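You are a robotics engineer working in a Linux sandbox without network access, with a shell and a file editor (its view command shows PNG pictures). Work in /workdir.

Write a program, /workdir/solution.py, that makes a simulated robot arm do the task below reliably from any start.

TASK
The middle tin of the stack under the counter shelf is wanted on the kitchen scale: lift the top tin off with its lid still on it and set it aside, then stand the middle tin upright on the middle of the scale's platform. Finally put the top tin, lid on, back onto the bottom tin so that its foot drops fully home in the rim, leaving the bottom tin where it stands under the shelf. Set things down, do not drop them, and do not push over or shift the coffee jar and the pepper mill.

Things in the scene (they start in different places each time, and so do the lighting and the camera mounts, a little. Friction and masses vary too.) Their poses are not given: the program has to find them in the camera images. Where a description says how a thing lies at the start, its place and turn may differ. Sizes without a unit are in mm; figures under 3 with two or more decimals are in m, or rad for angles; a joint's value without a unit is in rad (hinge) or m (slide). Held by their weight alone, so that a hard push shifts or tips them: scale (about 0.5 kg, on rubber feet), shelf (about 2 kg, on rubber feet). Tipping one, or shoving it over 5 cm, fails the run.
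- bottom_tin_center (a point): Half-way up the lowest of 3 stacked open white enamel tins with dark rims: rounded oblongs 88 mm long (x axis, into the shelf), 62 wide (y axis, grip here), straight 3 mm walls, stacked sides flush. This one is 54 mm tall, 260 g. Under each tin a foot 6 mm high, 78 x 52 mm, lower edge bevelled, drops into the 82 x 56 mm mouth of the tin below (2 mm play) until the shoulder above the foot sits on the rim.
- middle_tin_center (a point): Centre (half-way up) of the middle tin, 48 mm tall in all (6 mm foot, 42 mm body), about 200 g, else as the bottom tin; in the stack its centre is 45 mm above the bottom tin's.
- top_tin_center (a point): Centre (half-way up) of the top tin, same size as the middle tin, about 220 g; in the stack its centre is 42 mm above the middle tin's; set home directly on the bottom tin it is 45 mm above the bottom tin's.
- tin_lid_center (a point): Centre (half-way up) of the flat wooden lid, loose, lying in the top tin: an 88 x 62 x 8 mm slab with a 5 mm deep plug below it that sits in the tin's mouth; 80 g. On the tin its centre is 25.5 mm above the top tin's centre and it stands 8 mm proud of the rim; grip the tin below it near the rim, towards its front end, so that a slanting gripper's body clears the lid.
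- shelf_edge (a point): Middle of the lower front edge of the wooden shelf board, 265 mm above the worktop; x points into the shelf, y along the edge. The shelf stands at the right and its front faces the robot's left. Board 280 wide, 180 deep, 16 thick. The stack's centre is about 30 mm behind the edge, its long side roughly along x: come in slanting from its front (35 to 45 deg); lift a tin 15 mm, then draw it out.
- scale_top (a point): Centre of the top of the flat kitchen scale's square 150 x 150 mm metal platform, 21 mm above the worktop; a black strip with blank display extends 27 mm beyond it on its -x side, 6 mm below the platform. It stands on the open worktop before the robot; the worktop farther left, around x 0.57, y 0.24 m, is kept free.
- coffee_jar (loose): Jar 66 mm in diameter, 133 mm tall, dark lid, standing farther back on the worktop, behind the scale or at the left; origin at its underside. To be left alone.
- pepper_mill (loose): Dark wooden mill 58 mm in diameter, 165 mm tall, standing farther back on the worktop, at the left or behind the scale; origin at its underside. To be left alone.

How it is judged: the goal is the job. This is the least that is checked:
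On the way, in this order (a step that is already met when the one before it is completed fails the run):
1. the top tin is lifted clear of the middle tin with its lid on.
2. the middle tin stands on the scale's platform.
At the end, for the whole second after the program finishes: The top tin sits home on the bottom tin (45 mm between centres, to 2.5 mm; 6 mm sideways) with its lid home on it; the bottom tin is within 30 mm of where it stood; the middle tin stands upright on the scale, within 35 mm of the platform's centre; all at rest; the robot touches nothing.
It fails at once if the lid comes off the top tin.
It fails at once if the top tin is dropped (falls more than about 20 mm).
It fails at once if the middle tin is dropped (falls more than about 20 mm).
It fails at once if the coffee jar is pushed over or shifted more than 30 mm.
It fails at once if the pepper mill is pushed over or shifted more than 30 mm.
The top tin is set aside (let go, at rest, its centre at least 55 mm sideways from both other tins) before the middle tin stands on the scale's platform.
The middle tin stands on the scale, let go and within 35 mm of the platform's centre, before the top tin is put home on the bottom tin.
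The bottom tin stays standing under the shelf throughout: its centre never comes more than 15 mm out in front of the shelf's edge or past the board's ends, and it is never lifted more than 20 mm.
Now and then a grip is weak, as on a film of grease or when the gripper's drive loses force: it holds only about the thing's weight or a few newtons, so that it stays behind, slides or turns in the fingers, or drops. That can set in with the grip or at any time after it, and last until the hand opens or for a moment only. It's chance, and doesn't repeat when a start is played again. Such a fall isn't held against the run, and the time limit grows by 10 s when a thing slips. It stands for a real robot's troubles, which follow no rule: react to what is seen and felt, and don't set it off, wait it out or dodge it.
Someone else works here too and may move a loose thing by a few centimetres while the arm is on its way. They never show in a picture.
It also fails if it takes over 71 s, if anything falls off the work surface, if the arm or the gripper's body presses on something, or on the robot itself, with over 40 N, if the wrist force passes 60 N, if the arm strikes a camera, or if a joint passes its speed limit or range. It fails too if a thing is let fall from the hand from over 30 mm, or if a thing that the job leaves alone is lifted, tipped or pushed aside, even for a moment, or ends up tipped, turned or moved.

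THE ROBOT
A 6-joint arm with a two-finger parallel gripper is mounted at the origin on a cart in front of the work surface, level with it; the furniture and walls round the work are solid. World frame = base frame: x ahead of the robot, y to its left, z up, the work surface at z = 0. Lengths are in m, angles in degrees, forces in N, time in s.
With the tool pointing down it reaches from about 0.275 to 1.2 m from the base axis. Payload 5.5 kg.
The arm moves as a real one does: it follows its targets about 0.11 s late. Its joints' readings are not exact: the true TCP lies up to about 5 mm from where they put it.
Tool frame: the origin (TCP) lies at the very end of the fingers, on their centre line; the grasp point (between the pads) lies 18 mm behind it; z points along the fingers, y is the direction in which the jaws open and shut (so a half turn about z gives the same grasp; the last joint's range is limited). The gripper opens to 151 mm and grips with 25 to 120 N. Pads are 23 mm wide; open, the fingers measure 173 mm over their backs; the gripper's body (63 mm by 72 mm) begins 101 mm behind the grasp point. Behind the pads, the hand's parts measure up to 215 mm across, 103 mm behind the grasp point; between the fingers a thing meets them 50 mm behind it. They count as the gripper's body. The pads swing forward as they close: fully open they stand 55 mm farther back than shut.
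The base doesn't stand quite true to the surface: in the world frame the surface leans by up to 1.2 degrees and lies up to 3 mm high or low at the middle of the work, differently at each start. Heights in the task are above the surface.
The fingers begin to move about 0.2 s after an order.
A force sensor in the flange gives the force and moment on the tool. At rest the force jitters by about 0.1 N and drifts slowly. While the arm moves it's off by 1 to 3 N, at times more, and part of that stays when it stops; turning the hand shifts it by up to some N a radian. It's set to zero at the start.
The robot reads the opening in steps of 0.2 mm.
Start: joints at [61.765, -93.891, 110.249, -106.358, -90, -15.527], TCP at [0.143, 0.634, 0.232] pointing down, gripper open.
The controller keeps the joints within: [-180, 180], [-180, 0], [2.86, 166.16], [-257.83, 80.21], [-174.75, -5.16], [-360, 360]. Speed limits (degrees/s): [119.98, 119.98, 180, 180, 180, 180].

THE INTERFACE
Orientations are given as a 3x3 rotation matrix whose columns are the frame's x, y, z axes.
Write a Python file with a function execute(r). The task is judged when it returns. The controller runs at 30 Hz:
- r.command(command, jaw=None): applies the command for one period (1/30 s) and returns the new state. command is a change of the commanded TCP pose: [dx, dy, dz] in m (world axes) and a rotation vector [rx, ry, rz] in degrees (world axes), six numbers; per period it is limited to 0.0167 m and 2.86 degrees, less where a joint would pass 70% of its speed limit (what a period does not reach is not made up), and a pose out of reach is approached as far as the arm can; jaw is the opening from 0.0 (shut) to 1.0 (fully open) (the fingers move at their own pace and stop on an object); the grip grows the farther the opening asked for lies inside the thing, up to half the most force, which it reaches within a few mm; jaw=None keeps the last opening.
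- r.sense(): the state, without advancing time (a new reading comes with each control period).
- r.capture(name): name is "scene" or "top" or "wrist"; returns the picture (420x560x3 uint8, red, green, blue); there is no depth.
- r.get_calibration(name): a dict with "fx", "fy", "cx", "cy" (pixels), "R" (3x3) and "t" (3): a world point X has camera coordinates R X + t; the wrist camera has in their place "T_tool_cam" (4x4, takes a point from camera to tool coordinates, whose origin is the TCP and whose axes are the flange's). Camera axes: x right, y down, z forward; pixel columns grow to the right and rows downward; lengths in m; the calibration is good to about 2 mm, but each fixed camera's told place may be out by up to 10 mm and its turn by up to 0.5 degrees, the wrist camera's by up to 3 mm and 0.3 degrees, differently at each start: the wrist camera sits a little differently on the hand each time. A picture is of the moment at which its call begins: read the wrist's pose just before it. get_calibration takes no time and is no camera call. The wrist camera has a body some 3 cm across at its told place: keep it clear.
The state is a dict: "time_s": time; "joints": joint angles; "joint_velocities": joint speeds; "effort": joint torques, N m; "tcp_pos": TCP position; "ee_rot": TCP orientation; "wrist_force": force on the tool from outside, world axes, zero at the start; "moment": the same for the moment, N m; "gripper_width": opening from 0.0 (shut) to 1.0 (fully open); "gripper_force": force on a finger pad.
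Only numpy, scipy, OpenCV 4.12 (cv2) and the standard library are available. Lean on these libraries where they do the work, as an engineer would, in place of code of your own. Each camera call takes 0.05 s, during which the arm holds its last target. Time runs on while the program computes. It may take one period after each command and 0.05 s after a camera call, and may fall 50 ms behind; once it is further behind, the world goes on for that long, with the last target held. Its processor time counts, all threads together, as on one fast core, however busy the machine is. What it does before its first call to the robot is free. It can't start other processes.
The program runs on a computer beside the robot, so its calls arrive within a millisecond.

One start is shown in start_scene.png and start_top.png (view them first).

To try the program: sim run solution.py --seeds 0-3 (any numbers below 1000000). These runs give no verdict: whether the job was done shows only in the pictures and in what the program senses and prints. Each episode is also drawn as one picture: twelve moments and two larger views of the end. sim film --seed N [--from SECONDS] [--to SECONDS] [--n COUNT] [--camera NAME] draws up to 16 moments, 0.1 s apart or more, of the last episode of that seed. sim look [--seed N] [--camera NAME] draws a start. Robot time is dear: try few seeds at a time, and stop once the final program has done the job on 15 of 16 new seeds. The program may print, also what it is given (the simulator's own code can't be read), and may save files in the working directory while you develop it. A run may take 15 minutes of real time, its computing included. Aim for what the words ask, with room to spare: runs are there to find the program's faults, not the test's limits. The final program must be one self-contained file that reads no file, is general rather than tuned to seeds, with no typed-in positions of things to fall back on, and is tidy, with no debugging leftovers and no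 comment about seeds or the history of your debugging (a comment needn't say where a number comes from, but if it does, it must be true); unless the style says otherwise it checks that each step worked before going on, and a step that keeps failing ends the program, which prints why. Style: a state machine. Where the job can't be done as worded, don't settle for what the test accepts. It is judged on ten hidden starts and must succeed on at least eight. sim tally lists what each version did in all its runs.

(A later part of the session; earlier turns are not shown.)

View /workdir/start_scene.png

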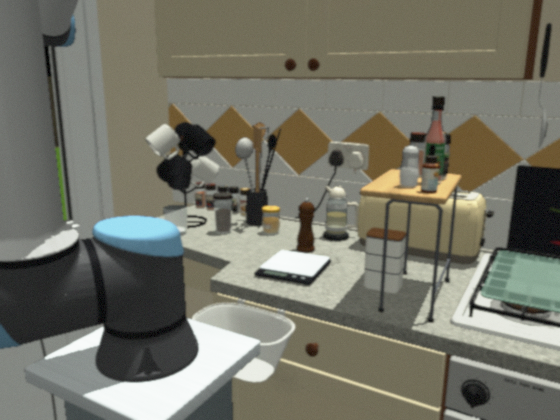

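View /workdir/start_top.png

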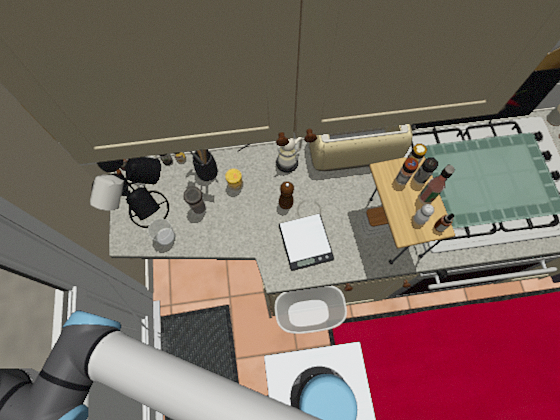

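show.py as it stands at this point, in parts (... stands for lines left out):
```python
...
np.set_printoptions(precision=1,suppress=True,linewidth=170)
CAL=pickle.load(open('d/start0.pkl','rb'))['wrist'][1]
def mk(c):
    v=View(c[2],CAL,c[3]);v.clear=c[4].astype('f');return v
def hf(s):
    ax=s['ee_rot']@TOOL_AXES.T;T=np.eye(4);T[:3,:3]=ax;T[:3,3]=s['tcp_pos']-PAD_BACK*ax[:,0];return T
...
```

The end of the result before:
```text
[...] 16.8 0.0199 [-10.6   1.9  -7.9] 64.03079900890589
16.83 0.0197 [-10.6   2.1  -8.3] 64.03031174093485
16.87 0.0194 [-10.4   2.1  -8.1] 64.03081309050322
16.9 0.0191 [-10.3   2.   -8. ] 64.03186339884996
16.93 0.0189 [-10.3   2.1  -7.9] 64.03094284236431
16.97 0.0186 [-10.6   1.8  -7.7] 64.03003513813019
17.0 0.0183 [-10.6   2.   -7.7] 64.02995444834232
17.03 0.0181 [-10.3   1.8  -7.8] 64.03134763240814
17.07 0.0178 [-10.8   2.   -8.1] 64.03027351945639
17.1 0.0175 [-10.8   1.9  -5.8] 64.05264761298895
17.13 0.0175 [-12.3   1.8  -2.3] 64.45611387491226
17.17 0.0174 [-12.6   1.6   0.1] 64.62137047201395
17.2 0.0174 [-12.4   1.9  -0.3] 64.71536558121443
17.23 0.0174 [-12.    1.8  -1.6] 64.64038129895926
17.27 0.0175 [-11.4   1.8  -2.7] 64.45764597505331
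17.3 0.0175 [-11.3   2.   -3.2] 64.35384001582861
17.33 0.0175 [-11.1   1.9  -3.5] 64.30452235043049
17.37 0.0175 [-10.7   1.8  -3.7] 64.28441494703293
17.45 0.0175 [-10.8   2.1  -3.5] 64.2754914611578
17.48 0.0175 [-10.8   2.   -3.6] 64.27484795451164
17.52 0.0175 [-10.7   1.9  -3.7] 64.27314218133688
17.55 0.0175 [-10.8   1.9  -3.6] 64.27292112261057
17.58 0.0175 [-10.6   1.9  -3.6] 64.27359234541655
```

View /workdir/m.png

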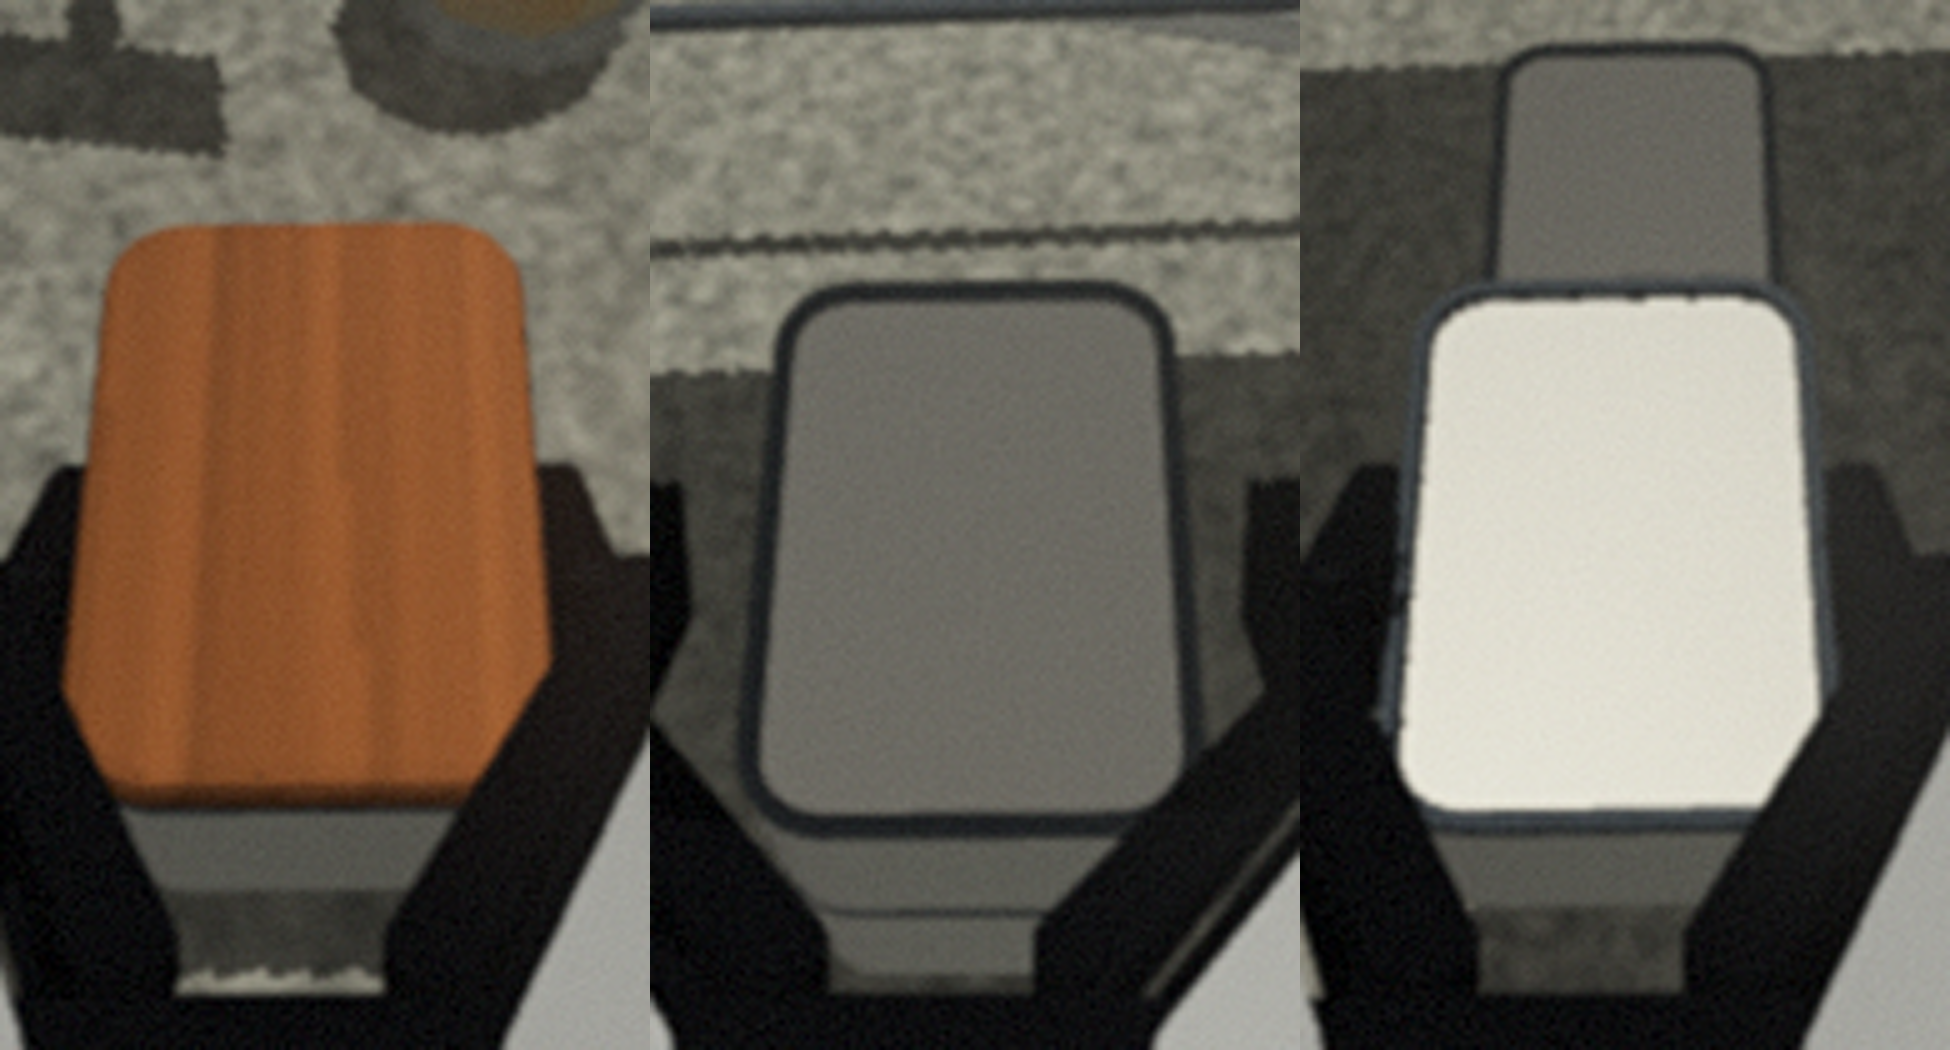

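```bash
cd /workdir; sim film --seed 1 --camera top --from 3 --to 30 --n 12; cp "$(ls -t pics/* | head -1)" m2.png
```

View /workdir/m2.png

```text
picture: /workdir/pics/part_0_1.png
```

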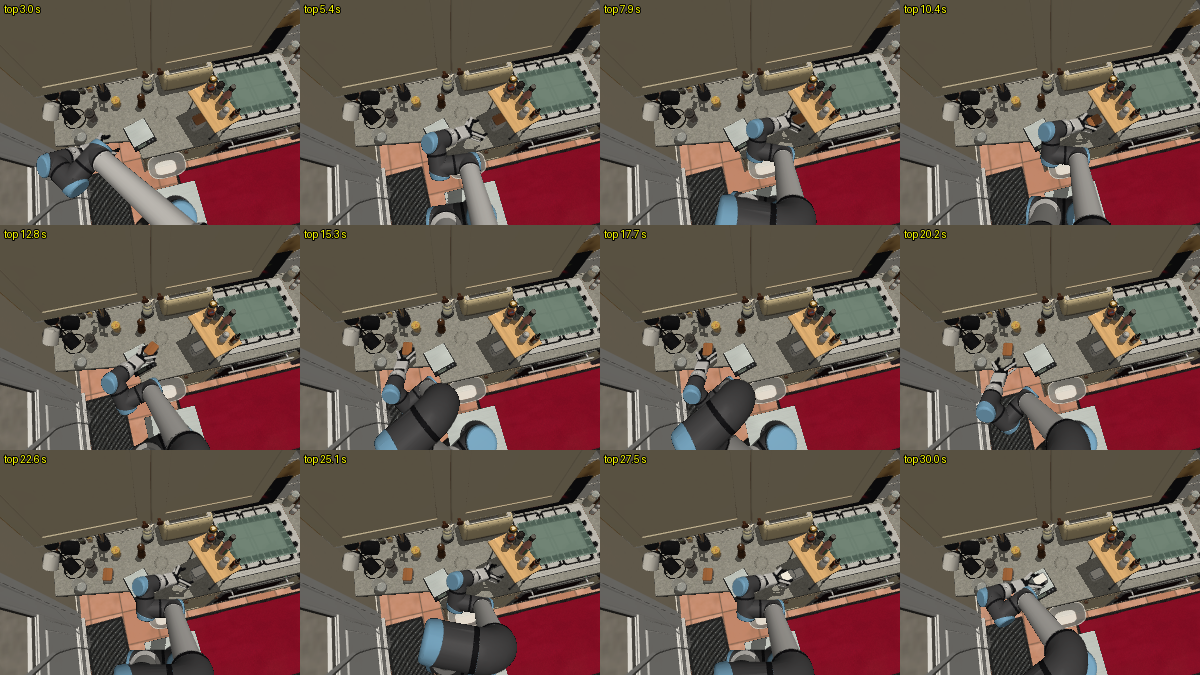

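```bash
cd /workdir; cat > ed.py <<'E'
s=open('solution.py').read()
def rep(a,b):
    global s
    assert s.count(a)==1,(s.count(a),a)
    s=s.replace(a,b)
def between(a,b,new):
    global s
    i=s.index(a);j=s.index(b,i);s=s[:i]+new+s[j:]
def save(): open('solution.py','w').write(s)
E
python3 - <<'E'
from ed import *
between('LID_ROUNDING = 0.0','SHELF_TOP','''LID_ROUNDING = 0.0015  # the lid's rounded edge lowers its silhouette ...
LID_INSET = 0.0006     # ... and narrows it
RIM_DEPTH = 0.0015     # of the dark rim on the inside
''')
rep('< -RIM_WIDTH','< -WALL');rep('RIM_WIDTH * normals','WALL * normals')
rep('gap = [[0.011, half, 0.005], [0.011, half, -0.09], [0.011, 0.016, -0.125]]','gap = [[0.011, half, 0.005], [0.011, half - 0.002, -0.075], [0.011, 0.009, -0.125]]')
between('TRAVEL_HEIGHT','MAX_TRIES','''TRAVEL_HEIGHT = 0.125  # of the pads above the worktop, so that a held tin clears one on the scale
FAST, CARRY, NEAR, SLOW, TOUCH = 0.35, 0.25, 0.13, 0.05, 0.01  # m/s
''')
rep('''    def brightness(self):
        return np.log(self.image[..., 1].astype(np.float32) + self.image[..., 2] + 30)
''','''    def mark(self, points, clear):
        """Mark the convex hull of some world points as clear or as covered."""
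        cv2.fillConvexPoly(self.clear, cv2.convexHull(self.project(points).round().astype(np.int32)), int(clear))

    def at_height(self, pose, z):
        """The pose slid along its line of sight to a known height."""
        ray = pose[:3, 3] - self.pose[:3, 3]
        return frame(ray * (z - pose[2, 3]) / ray[2]) @ pose
''')
rep('''        gap = np.r_[gap, np.flipud(gap) * [1, -1, 1]]
''','')
rep('cv2.fillConvexPoly(view.clear, view.project(apply(tool, gap)).round().astype(np.int32), 1)','view.mark(apply(tool, np.r_[gap, np.multiply(gap, [1, -1, 1])]), True)')
rep('def oblong_distance(','''def box_corners(low, high):
    return np.array(list(product(*zip(low, high))))


def oblong_distance(''')
rep('from dataclasses import dataclass\n','from collections import Counter\nfrom dataclasses import dataclass\nfrom itertools import product\n')
between('    def look_from_top','    def look(self)','''    def look_from_top(self):
        view = View(self.robot.capture("top"), self.overhead, self.overhead_pose)
        hand = hand_frame(self.hand())
        view.mark(apply(hand, box_corners([-0.3, -0.09, -0.06], [0.06, 0.09, 0.1])), False)
        wrist = apply(hand, [-WRIST_BACK, 0, 0]) + box_corners([-0.4, -0.08, -0.05], [0.09, 0.08, 0.05])
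        view.mark(wrist, False)
        return view

''')
rep('''        self.jaw = None
''','''        self.overhead = robot.get_calibration("top")
        self.overhead_pose = np.linalg.inv(np.r_[np.c_[self.overhead["R"], self.overhead["t"]], [[0, 0, 0, 1]]])
        self.jaw = None
''')
rep('FINGERTIP_ROW = 208 ','WRIST_BACK = 0.375    # from the pads back to the middle of the wrist\nFINGERTIP_ROW = 208 ')
rep('def __init__(self, view, scale):','def __init__(self, view, scale):')
rep('value < 0.55 *','value < 0.5 *')
between('@dataclass','def execute','''@dataclass
class Tin:
    name: str
    lidded: bool
    weight: float               # N, roughly
    grip_forward: float = 0.0   # how far towards its front end it is gripped
    pose: np.ndarray = None     # where it was last seen
    height_known: bool = False  # better than one picture can tell

    @property
    def rim(self):
        return self.pose[:3, 3]

    def grip(self):
        slant = SLANT + np.clip(clear_pitch(self.pose), -SLANT_PLAY, SLANT_PLAY)
        return np.r_[apply(self.pose, [-self.grip_forward, 0, -GRIP_DEPTH]), yaw_of(self.pose), slant]


def clear_pitch(pose):
    """The pitch of a pose, or zero if it is too small for a picture to tell."""
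    return pitch_of(pose) * (abs(pitch_of(pose)) > 3 * DEG)


class Job:
    """The state machine: each state is a method that returns the next one.

    survey > measure_scale > find_stack, then for each of the three transfers
    approach > grip > lift > (set_aside | weigh | restack) > release > (its check) > next_transfer.
    A state that fails names the state to try again from, often `recover` or `search`.
    """

    def __init__(self, robot):
        self.arm = Arm(robot)
        self.top = Tin("top tin", True, 2.9, grip_forward=0.006)
        self.middle = Tin("middle tin", False, 2.0)
        self.bottom = Tin("bottom tin", False, 2.6)
        self.transfers = [(self.top, self.set_aside, self.check_aside),
                          (self.middle, self.weigh, self.check_on_scale),
                          (self.top, self.restack, self.check_home)]
        self.tin, self.deliver, self.check = self.transfers.pop(0)
        self.in_hand = None      # pose of the held tin in the hand's frame
        self.empty_force = None  # upward wrist force just before the grip
        self.shelf = self.scale = self.overview = self.worktop = None
        self.bad_spots = []
        self.failures = Counter()

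    def run(self):
        state = self.survey
        while state:
            try:
                state = state()
            except StepFailed as failure:
                self.failures[state] += 1
                if failure.resume is None or self.failures[state] >= MAX_TRIES:
                    print(f"Stopped in {state.__name__}: {failure}")
                    return
                print(f"{self.arm.state['time_s']:.1f} s, {state.__name__}: {failure}; trying again")
                state = failure.resume
        print("Done: the middle tin is on the scale and the top tin is home on the bottom tin.")

    # ------------------------------------------------------------ looking

    def see(self, tin, view, radius):
        """Update the pose of a tin that is not held; False if it is not seen near where it was."""
        guess = frame(tin.rim, yaw_of(tin.pose), clear_pitch(tin.pose))
        pose, agreement = find_tin(view, guess, tin.lidded, radius)
        if agreement < AGREEMENT:
            return False
        tin.height_known &= abs(pose[2, 3] - tin.rim[2]) < 0.005
        tin.pose = view.at_height(pose, tin.rim[2]) if tin.height_known else pose
        return True

    def see_scale(self, view, height_spread):
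        pose, agreement = find_scale(view, frame(self.scale[:3, 3], yaw_of(self.scale)), height_spread)
        if agreement >= AGREEMENT:
            self.scale = pose
        return agreement >= AGREEMENT

    def see_slip(self, view):
        """Update the held tin's place in the hand and mark it in the view; True if it has slipped."""
        hand = hand_frame(self.arm.hand())
        expected = self.tin.pose = hand @ self.in_hand
        pose, agreement = find_tin(view, expected, self.tin.lidded, 0.02, 0)
        if agreement < 0.85:
            turned = (hand @ frame(pitch=pitch) @ self.in_hand for pitch in turns(30, 15))
            pose, agreement = best_fit(find_tin(view, guess, self.tin.lidded, 0.03, 0) for guess in turned)
        if agreement < AGREEMENT or not self.arm.has_tin():
            raise StepFailed(f"the {self.tin.name} is not seen in the hand", self.recover)
        level = view.at_height(pose, expected[2, 3])
        slipped = (abs(pose[2, 3] - expected[2, 3]) > 0.004 or tilt_of(relative(expected, pose)) > 4 * DEG
                   or np.linalg.norm(level[:3, 3] - expected[:3, 3]) > 0.0015)
        self.tin.pose = pose if slipped else frame(level[:3, 3], yaw_of(pose), pitch_of(expected))
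        self.in_hand = relative(hand, self.tin.pose)
        size = TIN_HALF + 0.003
        view.mark(apply(self.tin.pose, box_corners([*-size, -TIN_BODY], [*size, LID_HEIGHT * self.tin.lidded])), False)
        return slipped

    def map_worktop(self):
        """Refresh the scale's pose and the map of the worktop, where the arm does not hide them."""
        view = self.arm.look_from_top()
        self.see_scale(view, 0.0001)
        view.image = np.where(view.clear[..., None] > 0, view.image, self.overview)
        self.overview, self.worktop = view.image, Worktop(view, self.scale)

    # ------------------------------------------------------------ planning and moving

    def surface(self, place):
        """Height of the worktop at a place, from the heights of the scale and the stack."""
        base = self.scale[:3, 3] - UP * SCALE_HEIGHT
        span = self.bottom.rim - UP * BOTTOM_HEIGHT - base
        return base[2] + span[2] * (place[:2] - base[:2]) @ span[:2] / (span[:2] @ span[:2] + 0.02)

    def free_spot(self):
        """The hand pose in the free area that leaves most room all round."""
        def merit(hand):
            room = min(self.worktop.hand_room(hand), scale_distance(self.scale, hand[:3]) - 0.055,
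                       self.worktop.distance(self.worktop.to_edge, hand[:3])[0] - 0.03,
                       *(np.linalg.norm(hand[:2] - spot) for spot in self.bad_spots))
            return min(room, 0.06) - 0.1 * np.linalg.norm(hand[:2] - FREE_AREA) - 0.005 * hand[3]

        choices = product(np.arange(0, 0.11, 0.02), np.arange(-0.06, 0.07, 0.02), (-35, -15))
        return max((np.r_[FREE_AREA + [dx, dy], 0, yaw * DEG, SLANT] for dx, dy, yaw in choices), key=merit)

    def hand_for(self, rim, yaw):
        """The hand pose that holds its tin level, with the middle of the rim at `rim`."""
        held = frame(pitch=SLANT) @ self.in_hand
        slant = SLANT - np.clip(clear_pitch(held), -SLANT_PLAY, SLANT_PLAY)
        hand = np.r_[0, 0, 0, yaw - yaw_of(held), slant]
        held = hand_frame(hand) @ self.in_hand
        hand[:3] = rim - held[:3, 3] + UP * TIN_HALF[0] * abs(np.sin(clear_pitch(held)))
        return hand

    def route(self, goal, height, speed):
        """Legs to the goal at `height` or more, bent towards the robot as the standing things require."""
        start, end = (shifted(h, up=max(0, self.surface(h) + height - h[2])) for h in (self.arm.target, goal))

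        def merit(via):
            way = np.r_[np.linspace(start, via, 6)[2:], np.linspace(via, end, 6)[1:-2]]
            return min(0.06, *map(self.worktop.hand_room, way)) + 0.1 * via[0]

        via = max(((start + end) / 2 - [bend, 0, 0, 0, 0] for bend in (0, 0.03, 0.06)), key=merit)
        return [(hand, speed) for hand in (start, via, end, goal)]

    def go(self, *legs):
        def dropped():
            return self.in_hand is not None and not self.arm.has_tin()

        if not self.arm.move(*legs, until=dropped):
            why = f"the {self.tin.name} slipped out of the hand" if dropped() else "the hand was held up on its way"
            raise StepFailed(why, None if self.bottom.pose is None else self.recover)

    def land(self, goal, margin):
        """Lower the held tin until it is borne; returns how far above `goal` that was."""
        self.go((shifted(goal, up=margin), SLOW))
        if not self.arm.touch_down(margin + 0.012):
            raise StepFailed(f"nothing bears the {self.tin.name}", self.recover)
        return self.arm.hand()[2] - goal[2]

    def at_stack(self):
        return np.linalg.norm(self.arm.target[:2] - self.bottom.rim[:2]) < 0.06

    def drawn_out(self):
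        """The hand's pose moved straight back until a tin in it is clear of the stack."""
        hand = self.arm.target
        gap = self.bottom.rim - hand[:3]
        return shifted(hand, DRAW_OUT - gap @ ahead(hand[3])) if np.linalg.norm(gap[:2]) < DRAW_OUT else hand

    def let_go(self):
        self.arm.set_jaw(OPEN)
        self.in_hand = None

    # ------------------------------------------------------------ states: getting the layout

    def survey(self):
        view = self.arm.look_from_top()
        self.shelf, self.scale, self.overview = find_shelf(view), find_scale_roughly(view), view.image
        if self.shelf is None or self.scale is None:
            raise StepFailed("the shelf or the scale is not seen from above", self.survey)
        return self.measure_scale

    def measure_scale(self):
        """Measure the scale closely, and by it bring the top camera in line with the wrist camera."""
        self.arm.jaw = OPEN / STROKE
        self.go((shifted(np.r_[self.scale[:3, 3], -60 * DEG, 50 * DEG], 0.16, 0.18), FAST))
        self.arm.centre_camera()
        view = self.arm.look_from_top()
        if not self.see_scale(self.arm.look(), 0.01):
            raise StepFailed("the wrist camera does not see the scale", self.survey)
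        from_top, agreement = find_scale(view, self.scale, 0.0001)
        if agreement >= AGREEMENT:
            self.arm.overhead_pose[:2, 3] += self.scale[:2, 3] - from_top[:2, 3]
        return self.find_stack

    def find_stack(self):
        self.top.pose = self.shelf @ frame([STACK_DEPTH, 0, BOTTOM_HEIGHT + 2 * TIN_BODY - SHELF_TOP])
        self.go((shifted(self.top.grip(), 0.12, 0.06), FAST))
        if not self.see(self.top, self.arm.look(), 0.09):
            raise StepFailed("the stack is not seen under the shelf", self.find_stack)
        self.bottom.pose = frame(-UP * 2 * TIN_BODY) @ self.top.pose
        self.middle.pose = frame(-UP * TIN_BODY) @ self.top.pose
        self.map_worktop()
        return self.approach

    # ------------------------------------------------------------ states: picking a tin up

    def approach(self):
        """Bring the open fingers round the tin, aiming afresh from just before it."""
        stand_off = shifted(self.tin.grip(), STAND_OFF, 0.05)
        if np.linalg.norm(stand_off[:2] - self.arm.target[:2]) > 0.12:
            self.go(*self.route(stand_off, TRAVEL_HEIGHT, FAST))
        else:
            self.go((stand_off, NEAR))
        if not self.see(self.tin, self.arm.look(), 0.06):
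            raise StepFailed(f"the {self.tin.name} is not where it was", self.search)
        grip = self.tin.grip()
        if np.linalg.norm(shifted(grip, STAND_OFF, 0.05)[:3] - stand_off[:3]) > 0.015:
            raise StepFailed(f"the {self.tin.name} has been moved", self.approach)
        self.go((shifted(grip, 0.06, 0.035), NEAR), (grip, NEAR))
        return self.grip

    def grip(self):
        tin = self.tin
        if not self.see(tin, self.arm.look(), 0.03):
            raise StepFailed(f"the {tin.name} is not seen between the fingers", self.recover)
        miss = abs(tin.grip() - self.arm.target)
        if miss[:3].max() > 0.01 or miss[3] > 8 * DEG:
            raise StepFailed(f"the {tin.name} has been moved", self.recover)
        if miss[:3].max() > 0.0015 or miss[3] > DEG:
            self.go((tin.grip(), SLOW))
        if self.at_stack() and not clear_pitch(tin.pose):
            self.update_stack()
        self.empty_force = self.arm.wait(0.1)[2]
        self.arm.set_jaw(SQUEEZE)
        if not self.arm.has_tin():
            self.let_go()
            raise StepFailed(f"the fingers did not close on the {tin.name}", self.recover)
        self.in_hand = relative(hand_frame(self.arm.hand()), frame(tin.rim, yaw_of(tin.pose), clear_pitch(tin.pose)))
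        self.see_slip(self.arm.look())
        return self.lift

    def update_stack(self):
        """Place the tins below by the one about to be gripped, if it still sits on them.

        The middle tin's sharp rim tells the height better than the lid did, so the difference
        also corrects the height of the top tin where it stands aside.
        """
        if self.deliver == self.restack:
            return
        bottom = frame(-UP * TIN_BODY * (2 if self.tin is self.top else 1)) @ self.tin.pose
        correction = bottom[2, 3] - self.bottom.rim[2]
        if abs(correction) < 0.005:
            self.bottom.pose = bottom
            if self.tin is self.top:
                self.middle.pose = frame(UP * TIN_BODY) @ bottom
            else:
                self.top.pose[2, 3] += correction

    def lift(self):
        """Lift the tin, first by so little that its foot and lid stay seated if the grip is weak."""
        start = self.arm.target
        self.go((shifted(start, up=0.003), SLOW))
        weight = self.empty_force - self.arm.wait(0.1)[2]
        print("W", self.tin.name, round(weight, 2))
        holds = weight > 0.45 * self.tin.weight and not self.see_slip(self.arm.look())
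        if holds:
            self.go((shifted(start, up=LIFT), SLOW))
            holds = not self.see_slip(self.arm.look())
        if not holds:
            self.arm.touch_down(self.arm.target[2] - start[2])
            self.let_go()
            raise StepFailed(f"the {self.tin.name} slips in the fingers", self.grip)
        if self.at_stack():
            if self.deliver == self.set_aside:
                self.map_worktop()
            self.go((self.drawn_out(), NEAR))
            self.see_slip(self.arm.look())
        return self.deliver

    # ------------------------------------------------------------ states: putting it down

    def set_aside(self):
        spot = self.free_spot()
        rim = spot[:3] + UP * (self.surface(spot) + TIN_HEIGHT)
        self.go(*self.route(shifted(self.hand_for(rim, spot[3]), up=SCALE_HEIGHT + LIFT), 0.075, CARRY))
        self.see_slip(self.arm.look())
        height = self.land(self.hand_for(rim, spot[3]), 0.01)
        print("H", round(height * 1e3, 1))
        if height > 0.009:
            self.bad_spots.append(spot[:2])
            raise StepFailed("something lies under the top tin", self.recover)
        return self.release

    def weigh(self):
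        def goal():
            return self.hand_for(self.scale[:3, 3] + UP * TIN_HEIGHT, -65 * DEG)

        self.go(*self.route(shifted(goal(), 0.04, 0.025), 0.075, CARRY))
        view = self.arm.look()
        self.see_slip(view)
        if not self.see_scale(view, 0.0001):
            self.go((shifted(goal(), 0.04, 0.07), CARRY), (shifted(goal(), 0.14, 0.08), CARRY))
            view = self.arm.look()
            self.see_slip(view)
            if not self.see_scale(view, 0.0001):
                raise StepFailed("the scale is not seen", self.weigh)
            self.go((shifted(goal(), 0.04, 0.07), CARRY))
        self.go((shifted(goal(), up=LIFT), NEAR))
        print("H", round(1e3 * self.land(goal(), 0.006), 1))
        return self.release

    def restack(self):
        def goal():
            nudge = (0, 0.002, -0.002, 0)[self.failures[self.restack]] * ahead(yaw_of(self.bottom.pose))
            return self.hand_for(self.bottom.rim + UP * TIN_BODY + nudge, yaw_of(self.bottom.pose))

        self.go(*self.route(shifted(goal(), 0.13, 0.04), TRAVEL_HEIGHT, CARRY))
        view = self.arm.look()
        self.see_slip(view)
        guess = frame(self.bottom.rim, yaw_of(self.bottom.pose))
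        pose, agreement = find_tin(view, guess, False, 0.06, pitch_spread=0.2 * DEG, height_spread=0.0001)
        if agreement < AGREEMENT:
            raise StepFailed("the bottom tin is not seen", self.restack)
        self.bottom.pose = pose
        self.go((shifted(goal(), 0.03, 0.04), NEAR), (shifted(goal(), up=LIFT), NEAR))
        if self.see_slip(self.arm.look()):
            self.go((shifted(goal(), up=LIFT), SLOW))
        height = self.land(goal(), 0.009)
        print("H", round(height * 1e3, 1))
        self.see_slip(self.arm.look())
        if not self.is_home():
            raise StepFailed("the top tin's foot did not drop into the rim", self.recover)
        return self.release

    def release(self):
        self.see_slip(self.arm.look())
        self.tin.height_known = not clear_pitch(self.tin.pose)
        self.let_go()
        self.go((shifted(self.arm.target, STAND_OFF, 0.06), NEAR))
        return self.check

    def check_aside(self):
        if not self.see(self.top, self.arm.look(), 0.04) or tilt_of(self.top.pose) > 8 * DEG:
            raise StepFailed("the top tin does not stand upright where it was put", self.search)
        return self.next_transfer

    def check_on_scale(self):
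        view = self.arm.look()
        if not self.see(self.middle, view, 0.04) or tilt_of(self.middle.pose) > 8 * DEG:
            raise StepFailed("the middle tin does not stand upright where it was put", self.search)
        self.see_scale(view, 0.0001)
        if np.linalg.norm(self.middle.rim[:2] - self.scale[:2, 3]) > 0.02:
            raise StepFailed("the middle tin is off the middle of the platform", self.approach)
        return self.next_transfer

    def check_home(self):
        if not self.see(self.top, self.arm.look(), 0.04):
            raise StepFailed("the top tin is not seen on the bottom tin", self.search)
        if not self.is_home():
            raise StepFailed("the top tin is not home on the bottom tin", self.approach)
        return self.next_transfer

    def is_home(self):
        miss = self.top.rim - self.bottom.rim - UP * TIN_BODY
        return abs(miss[2]) < 0.003 and np.linalg.norm(miss[:2]) < 0.005 and tilt_of(self.top.pose) < 5 * DEG

    def next_transfer(self):
        if not self.transfers:
            return None
        self.tin, self.deliver, self.check = self.transfers.pop(0)
        self.failures.clear()
        return self.approach

    # ------------------------------------------------------------ states: after a mishap

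    def recover(self):
        """Get clear of the place; go on with the tin if it is still held, or else pick it up again."""
        if self.in_hand is not None and self.arm.has_tin():
            self.go((shifted(self.arm.target, up=0.03), NEAR))
            self.go((self.drawn_out(), NEAR))
            return self.deliver
        if self.in_hand is not None:
            self.tin.pose = hand_frame(self.arm.hand()) @ self.in_hand
        self.let_go()
        self.go((shifted(self.arm.target, STAND_OFF, 0.06), NEAR))
        return self.search

    def search(self):
        """Find a lost tin, standing at any turn on the worktop, the scale or the stack."""
        raise StepFailed("lost")


''')
rep('def find_scale_roughly','''def best_fit(fits):
    return max(fits, key=lambda fit: fit[1])


def find_scale_roughly''')
rep('pitch_spread=0.5 * DEG','pitch_spread=2 * DEG')
rep('MAX_TRIES = 4','AGREEMENT = 0.7  # least share of an outline that must be found in a picture\nMAX_TRIES = 4')
rep('SLANT = 40 * DEG\n','SLANT = 40 * DEG      # of the fingers below the horizontal\nSLANT_PLAY = 12 * DEG  # how far the slant may give to a tilted tin\n')
rep('SCALE_HALF = 0.075','STACK_DEPTH = 0.03     # of its centre behind the edge of the shelf, roughly\nSCALE_HALF = 0.075')
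rep('''    def set_jaw(self, opening, seconds=0.6):
        self.jaw = opening / STROKE
        self.wait(seconds)''','''    def set_jaw(self, opening):
        self.jaw = opening / STROKE
        self.wait(0.5)''')
save()
E
sed -i 's/LID_OUTLINE/TIN_OUTLINE/; s/v=View(c\[2\],CAL,c\[3\])/v=View(c[2],CAL if c[3][2,3]<1 else CT,c[3])/; s/^def mk/CT=pickle.load(open("d\/start0.pkl","rb"))["top"][1]\ndef mk/' show.py
bash go.sh 1-2; python3 show.py 1;python3 show.py 2
```

View /workdir/m.png

```text
seed 1: ran (50.08 s)
  peaks (forces smoothed over 0.04 s; joint_speed as a share of its limit): {'wrist_N': 7.09, 'joint_speed': 0.49}
  printed:
    W top tin 4.17
    H 4.1
    W middle tin 2.82
    H 2.0
    W top tin 3.64
    H 1.0
    Done: the middle tin is on the scale and the top tin is home on the bottom tin.
    mount 0.0065
seed 2: ran (49.61 s, 0.11 s of it while the program computed)
  peaks (forces smoothed over 0.04 s; joint_speed as a share of its limit): {'wrist_N': 7.01, 'joint_speed': 0.33}; upsets: ['scale was moved 19 mm at 3.8 s']
  printed:
    W top tin 4.19
    H 3.4
    W middle tin 2.55
    23.8 s, lift: the middle tin slips in the fingers; trying again
    W middle tin 2.53
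    H 0.5
    W top tin 4.16
    H 0.7
    Done: the middle tin is on the scale and the top tin is home on the bottom tin.
    mount 0.0037
seed 1 drawn, picture: /workdir/pics/film_17_1.png
seed 2 drawn, picture: /workdir/pics/film_17_2.png
2 run
0 3.0 find_scale 0.01 1.00 [523.8 114.1  20.7] [16.5  0.6 -0.3] rel [ 175.9    5.6 -180.3] [-10.6   7.9  -3.5] 0 86.1
1 3.0 find_scale 0.0001 1.00 [523.8 114.1  20.7] [16.2  1.3 -0.2] rel [ 175.8    5.6 -180.3] [-10.6   7.9  -3.5] 0 86.1
2 5.3 find_tin True 1.00 [ 487.  -272.1  141.6] [-77.    0.4  -0.5] rel [141.4  -1.5 -45.3] [-9.4  9.7 -4.4] 0 86.1
3 5.3 find_scale 0.0001 0.37 [585.9  74.1  20.7] [28.6  0.   0. ] rel [-164.1  189.  -166.3] [-9.4  9.7 -4.4] 0 86.1
4 6.4 find_tin True 1.00 [ 486.8 -271.4  142.2] [-77.    0.6  -0.4] rel [ 90.4   0.  -38.5] [-9.7  9.9 -4.5] 0 86.1
5 7.8 find_tin True 1.00 [ 486.1 -271.4  142.2] [-77.    0.9  -0.5] rel [ 5.9 -0.5 10.9] [-9.3 10.  -4.2] 0 86.1
6 8.5 find_tin True 1.00 [ 486.6 -271.7  142.2] [-77.    0.9  -0.4] rel [ 6.2 -0.2 10.6] [-9.5 10.4 -0.7] 64 61.1
7 9.2 find_tin True 1.00 [ 486.3 -271.5  144.3] [-77.1   0.9  -0.3] rel [ 6.3 -0.2 10.5] [-9.2  9.8 -8.4] 64 61.1
8 10.1 find_tin True 1.00 [ 486.3 -271.4  156.3] [-77.    1.   -0.4] rel [ 6.2 -0.2 10.5] [-9.5  9.6 -8.8] 64 61.1
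9 10.1 find_scale 0.0001 1.00 [524.4 112.   20.7] [16.7  0.9  0. ] rel [-358.9  122.9 -125.1] [-9.5  9.6 -8.8] 64 61.1
10 11.6 find_tin True 1.00 [ 462.9 -170.   157. ] [-76.9   0.9  -0.3] rel [ 6.2 -0.2 11.2] [-9.2  9.4 -8.1] 64 61.1
11 14.6 find_tin True 1.00 [609.7 299.9  81. ] [-15.1   0.6  -0.3] rel [ 6.5 -0.2 10.4] [-10.7   1.9  -8.3] 64 61.1
12 16.7 find_tin True 1.00 [610.1 300.   49.6] [-15.    0.8  -0.4] rel [ 6.4 -0.2 10.4] [-10.7   1.7  -3.7] 64 61.1
13 18.6 find_tin True 1.00 [611.7 299.8  48.9] [-14.9   4.3   0.1] rel [ 93.1  -0.1 -50.3] [-10.2   2.1  -4.8] 0 86.1
14 21.3 find_tin False 1.00 [ 486.2 -272.1   98.4] [-77.1   0.1  -0.5] rel [ 85.8   0.  -40.8] [-9.1  9.9 -4.7] 0 86.1
15 22.8 find_tin False 1.00 [ 485.4 -272.    98.3] [-77.1   0.3  -0.4] rel [-0.2 -0.5 11. ] [-9.3 10.  -4.2] 0 86.1
16 23.4 find_tin False 0.98 [ 486.2 -272.6   98.2] [-76.7   0.2  -0.3] rel [ 0.3 -0.1 10.5] [-10.   10.5  -0.2] 63 60.9
17 24.2 find_tin False 0.99 [ 485.9 -272.2  100.7] [-76.7   0.3  -0.4] rel [ 0.3 -0.  10.6] [-9.3  9.8 -7. ] 64 60.9
18 25.0 find_tin False 1.00 [ 486.  -272.3  112.5] [-76.7   0.2  -0.3] rel [ 0.3 -0.  10.4] [-9.1  9.6 -7.1] 64 60.9
19 26.6 find_tin False 0.99 [ 461.2 -164.6  113. ] [-76.8   0.4  -0.5] rel [ 0.1 -0.  10.8] [-9.3  9.1 -7. ] 64 60.9
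20 28.8 find_tin False 1.00 [507.5 148.3  93.5] [-65.    0.2  -0.3] rel [ 0.2 -0.  10.6] [-10.2   8.1  -7. ] 64 60.9
21 28.8 find_scale 0.0001 1.00 [522.5 112.8  20.7] [16.7  0.3  0.3] rel [ 38.8  -1.2 -62.2] [-10.2   8.1  -7. ] 64 60.9
22 31.4 find_tin False 0.99 [522.7 112.8  70.7] [-65.    0.3  -0.3] rel [ 0.2 -0.  10.6] [-9.6  8.2 -3.6] 64 60.9
23 33.3 find_tin False 1.00 [523.2 114.1  70.5] [-65.    0.4  -0.4] rel [ 84.2   1.  -49.6] [-10.1   8.2  -4.4] 0 86.1
24 33.3 find_scale 0.0001 0.78 [523.  113.9  20.7] [16.6  0.5 -0.3] rel [ 84.4   0.8 -99.4] [-10.1   8.2  -4.4] 0 86.1
25 35.2 find_tin True 0.98 [611.4 299.8  49.5] [-14.9   4.5  -0.1] rel [ 92.2   0.  -37.9] [-10.5   2.1  -3.6] 0 86.1
26 36.7 find_tin True 0.99 [609.4 300.   49.3] [-14.8   2.   -0.2] rel [ 3.8 -0.3 11.8] [-10.6   2.   -3.8] 0 86.1
27 38.4 find_tin True 1.00 [609.6 299.8  49.1] [-15.    1.8  -0.2] rel [ 5.9 -0.3 11.7] [-10.7   2.3  -1.9] 65 61.1
28 39.1 find_tin True 0.99 [609.1 299.7  51.4] [-14.9   1.8  -0.3] rel [ 5.9 -0.2 11.7] [-10.3   2.1  -7.8] 65 61.1
29 40.0 find_tin True 1.00 [609.1 299.7  63.4] [-15.    1.7  -0.1] rel [ 5.9 -0.2 11.6] [-10.7   1.8  -8.5] 65 61.1
30 43.0 find_tin True 0.97 [ 455.5 -144.5  139.6] [-77.    2.   -0.1] rel [ 5.7 -0.2 12.3] [-9.4  9.7 -8.1] 65 61.1
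31 43.0 find_tin False 1.00 [ 485.8 -271.9   56.3] [-76.7   0.   -0.2] rel [136.6   0.4 -71.1] [-9.4  9.7 -8.1] 65 61.1
32 44.8 find_tin True 1.00 [ 485.2 -270.5  114.6] [-76.8   2.1  -0.2] rel [ 5.4 -0.2 12.2] [-9.4  9.7 -8.2] 65 61.1
33 46.7 find_tin True 1.00 [ 485.5 -271.   101. ] [-76.7   1.7  -0.2] rel [ 5.4 -0.2 12.2] [-9.9  9.9 -3.9] 65 61.1
34 46.7 find_tin True 1.00 [ 485.5 -271.1  100.9] [-76.8   1.6  -0.2] rel [ 5.5 -0.2 12.1] [-9.9  9.9 -3.9] 65 61.1
35 48.7 find_tin True 1.00 [ 485.8 -269.6  100.5] [-76.3   1.1  -0.6] rel [ 89.1   0.3 -48.4] [-9.6  9.4 -4.5] 0 86.1
0 3.0 find_scale 0.01 1.00 [499.   71.7  19.9] [ 9.1 -0.3  0.3] rel [ 156.4   -4.9 -181.1] [-4.3  0.7 -0.6] 0 86.1
1 3.0 find_scale 0.0001 1.00 [499.   71.6  19.9] [ 9.1 -0.6  0.4] rel [ 156.5   -4.9 -181.1] [-4.3  0.7 -0.6] 0 86.1
2 4.9 find_tin True 0.93 [ 563.2 -159.   135.7] [-84.6   1.    0.4] rel [128.8   3.4 -51.2] [-4.2  1.6 -0.8] 0 86.1
3 4.9 find_scale 0.0001 0.24 [447.5  -5.6  19.9] [ 8.4 -0.  -0. ] rel [ -48.   -71.8 -167.1] [-4.2  1.6 -0.8] 0 86.1
4 6.0 find_tin True 0.96 [ 563.9 -159.2  135. ] [-84.7   1.    0.3] rel [ 91.5   0.6 -39.8] [-4.4  1.8 -0.5] 0 86.1
5 7.4 find_tin True 0.96 [ 563.4 -159.1  135.1] [-84.7   1.    0.2] rel [ 6.  -0.6 11. ] [-4.1  2.  -0.7] 0 86.1
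6 8.1 find_tin True 0.96 [ 564.3 -159.1  135.8] [-84.8   1.3   0.3] rel [ 6.   0.1 11.4] [-4.4  1.9  1.8] 64 61.1
7 8.8 find_tin True 0.98 [ 563.8 -159.   138.1] [-84.7   1.4   0.3] rel [ 6.1  0.1 11.4] [-3.9  1.5 -4.7] 64 61.1
8 9.7 find_tin True 0.99 [ 563.8 -158.9  150.2] [-84.8   1.6   0.4] rel [ 6.   0.1 11.5] [-4.3  1.8 -4.5] 64 61.1
9 9.7 find_scale 0.0001 0.54 [447.3   1.   19.9] [ 7.3 -0.  -0. ] rel [-163.9 -101.3 -118.8] [-4.3  1.8 -4.5] 64 61.1
10 11.2 find_tin True 1.00 [554.3 -55.5 149.8] [-84.8   1.6   0.2] rel [ 6.1  0.1 11. ] [-3.9  1.8 -4.1] 64 61.1
11 13.4 find_tin True 1.00 [569.7 260.1  83.9] [-34.8   1.4   0.4] rel [ 6.2  0.2 11.2] [-4.2 -0.6 -4.4] 64 61.1
12 15.6 find_tin True 0.99 [569.8 260.1  51.9] [-35.    1.3   0.5] rel [ 6.2  0.2 11.3] [-3.5 -0.3 -0.7] 64 61.1
13 17.6 find_tin True 0.98 [569.4 260.9  51.4] [-35.    1.    0.9] rel [ 90.4   0.6 -49.2] [-3.7 -0.5 -0.9] 0 86.1
14 19.9 find_tin False 1.00 [ 564.  -157.8   93.1] [-84.6   0.8   0.4] rel [ 84.    0.6 -39. ] [-4.   2.  -0.8] 0 86.1
15 21.3 find_tin False 0.99 [ 563.6 -158.7   92.1] [-84.7   1.    0.2] rel [ 1.  -0.5 10. ] [-4.3  1.8 -0.4] 0 86.1
16 22.0 find_tin False 0.97 [ 564.3 -159.2   91.9] [-84.7   0.8   0.4] rel [ 1.5 -0.   9.6] [-4.6  1.5  1.9] 64 60.9
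17 22.7 find_tin False 0.80 [ 563.9 -157.8   93.4] [-84.8   0.6  -0.1] rel [ 0.3 -0.   8.5] [-4.   1.5 -3.3] 29 61.5
18 22.7 find_tin False 0.63 [ 563.2 -145.1   96.3] [-83.3 -28.4  -0.8] rel [-12.5   0.5  11.5] [-4.   1.5 -3.3] 29 61.5
19 22.7 find_tin False 0.67 [ 563.2 -146.5   98. ] [-83.7 -16.6  -0.3] rel [-11.1   0.3  13.1] [-4.   1.5 -3.3] 29 61.5
20 22.7 find_tin False 0.80 [ 563.9 -157.8   93.4] [-84.8   0.6  -0.1] rel [ 0.3 -0.   8.5] [-4.   1.5 -3.3] 29 61.5
21 22.7 find_tin False 0.58 [ 564.9 -167.7   92. ] [-84.4  14.5   0.1] rel [10.2  0.   7.1] [-4.   1.5 -3.3] 29 61.5
22 22.7 find_tin False 0.46 [ 565.9 -181.2   88.9] [-85.5  29.4  -0.2] rel [23.8 -0.2  4. ] [-4.   1.5 -3.3] 29 61.5
23 23.8 find_tin False 0.99 [ 563.7 -158.5   92. ] [-84.9   0.8   0.3] rel [ 0.8 -0.4  8.1] [-4.2  1.8 -0.4] 0 86.1
24 25.1 find_tin False 0.95 [ 563.9 -158.8   92.2] [-84.9   0.9   0.2] rel [ 0.4 -0.  10.9] [-4.1  1.3  1.6] 64 60.9
25 25.8 find_tin False 0.94 [ 563.6 -158.7   94.5] [-84.9   0.9   0.2] rel [ 0.4 -0.  10.7] [-4.1  1.6 -2.8] 64 60.9
26 26.6 find_tin False 0.96 [ 563.6 -158.6  106.5] [-84.9   0.8   0.2] rel [ 0.4 -0.  10.7] [-4.2  1.2 -3.4] 64 60.9
27 28.2 find_tin False 0.99 [553.8 -49.4 106.4] [-84.9   0.8   0.3] rel [ 0.5 -0.  10.6] [-3.8  1.7 -3.3] 64 60.9
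28 29.8 find_tin False 0.99 [482.  107.7  92.3] [-65.1   0.7   0.1] rel [ 0.6 -0.  10.3] [-4.2  0.7 -2.9] 64 60.9
29 29.8 find_scale 0.0001 1.00 [515.3  62.5  19.9] [ 9.  -0.1  0.4] rel [ 55.7  11.  -62.1] [-4.2  0.7 -2.9] 64 60.9
30 32.7 find_tin False 0.99 [515.5  62.4  68.1] [-64.9   0.7   0.3] rel [ 0.5 -0.1 10.5] [-4.2  0.6 -0.2] 64 60.9
31 34.6 find_tin False 1.00 [515.1  63.5  68.4] [-64.9   0.8   0.5] rel [ 84.4   0.1 -49.2] [-4.2  0.7 -1. ] 0 86.1
32 34.6 find_scale 0.0001 0.82 [515.6  62.5  19.9] [ 9.  -0.2  0.6] rel [ 85.4   0.2 -97.7] [-4.2  0.7 -1. ] 0 86.1
33 36.3 find_tin True 1.00 [569.4 260.8  51.1] [-35.    0.7   0.8] rel [ 91.1  -0.2 -38.2] [-4.1 -0.1 -0.6] 0 86.1
34 37.8 find_tin True 0.99 [568.9 260.5  51. ] [-35.2   0.7   0.9] rel [ 5.2 -0.6 11.8] [-3.9 -0.2 -0.5] 0 86.1
35 38.4 find_tin True 0.98 [569.8 261.   51.3] [-35.2   0.8   0.8] rel [ 5.5  0.2 11.8] [-4.8 -0.4  2.9] 64 61.1
36 39.2 find_tin True 1.00 [569.3 261.1  54. ] [-35.2   1.2   0.7] rel [ 5.4  0.2 12.1] [-4.   0.3 -4.5] 64 61.1
37 40.0 find_tin True 0.98 [569.3 261.   65.8] [-35.2   1.2   0.8] rel [ 5.5  0.2 12. ] [-4.2 -0.2 -5. ] 64 61.1
38 42.4 find_tin True 0.98 [551.1 -28.3 132.6] [-85.    1.1   0.6] rel [ 5.4  0.  11.6] [-4.   1.8 -4.2] 64 61.1
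39 42.4 find_tin False 1.00 [ 564.6 -157.    50. ] [-84.8  -0.    0.2] rel [134.9   1.5 -71. ] [-4.   1.8 -4.2] 64 61.1
40 44.2 find_tin True 0.98 [ 564.3 -156.5  107.8] [-84.8   0.7   0.6] rel [ 5.6  0.  11.8] [-3.9  1.8 -4.5] 64 61.1
41 46.1 find_tin True 0.98 [ 564.5 -156.4   93.9] [-84.8   0.7   0.5] rel [ 5.5  0.  11.8] [-4.5  1.5  0.1] 64 61.1
42 46.1 find_tin True 0.96 [ 564.5 -156.4   93.9] [-84.8   0.7   0.6] rel [ 5.5  0.  11.8] [-4.5  1.5  0.1] 64 61.1
43 48.1 find_tin True 1.00 [ 565.  -156.5   92.4] [-84.8   0.5   0.2] rel [ 90.7   0.4 -49.7] [-3.8  1.2 -0.9] 0 86.1
```

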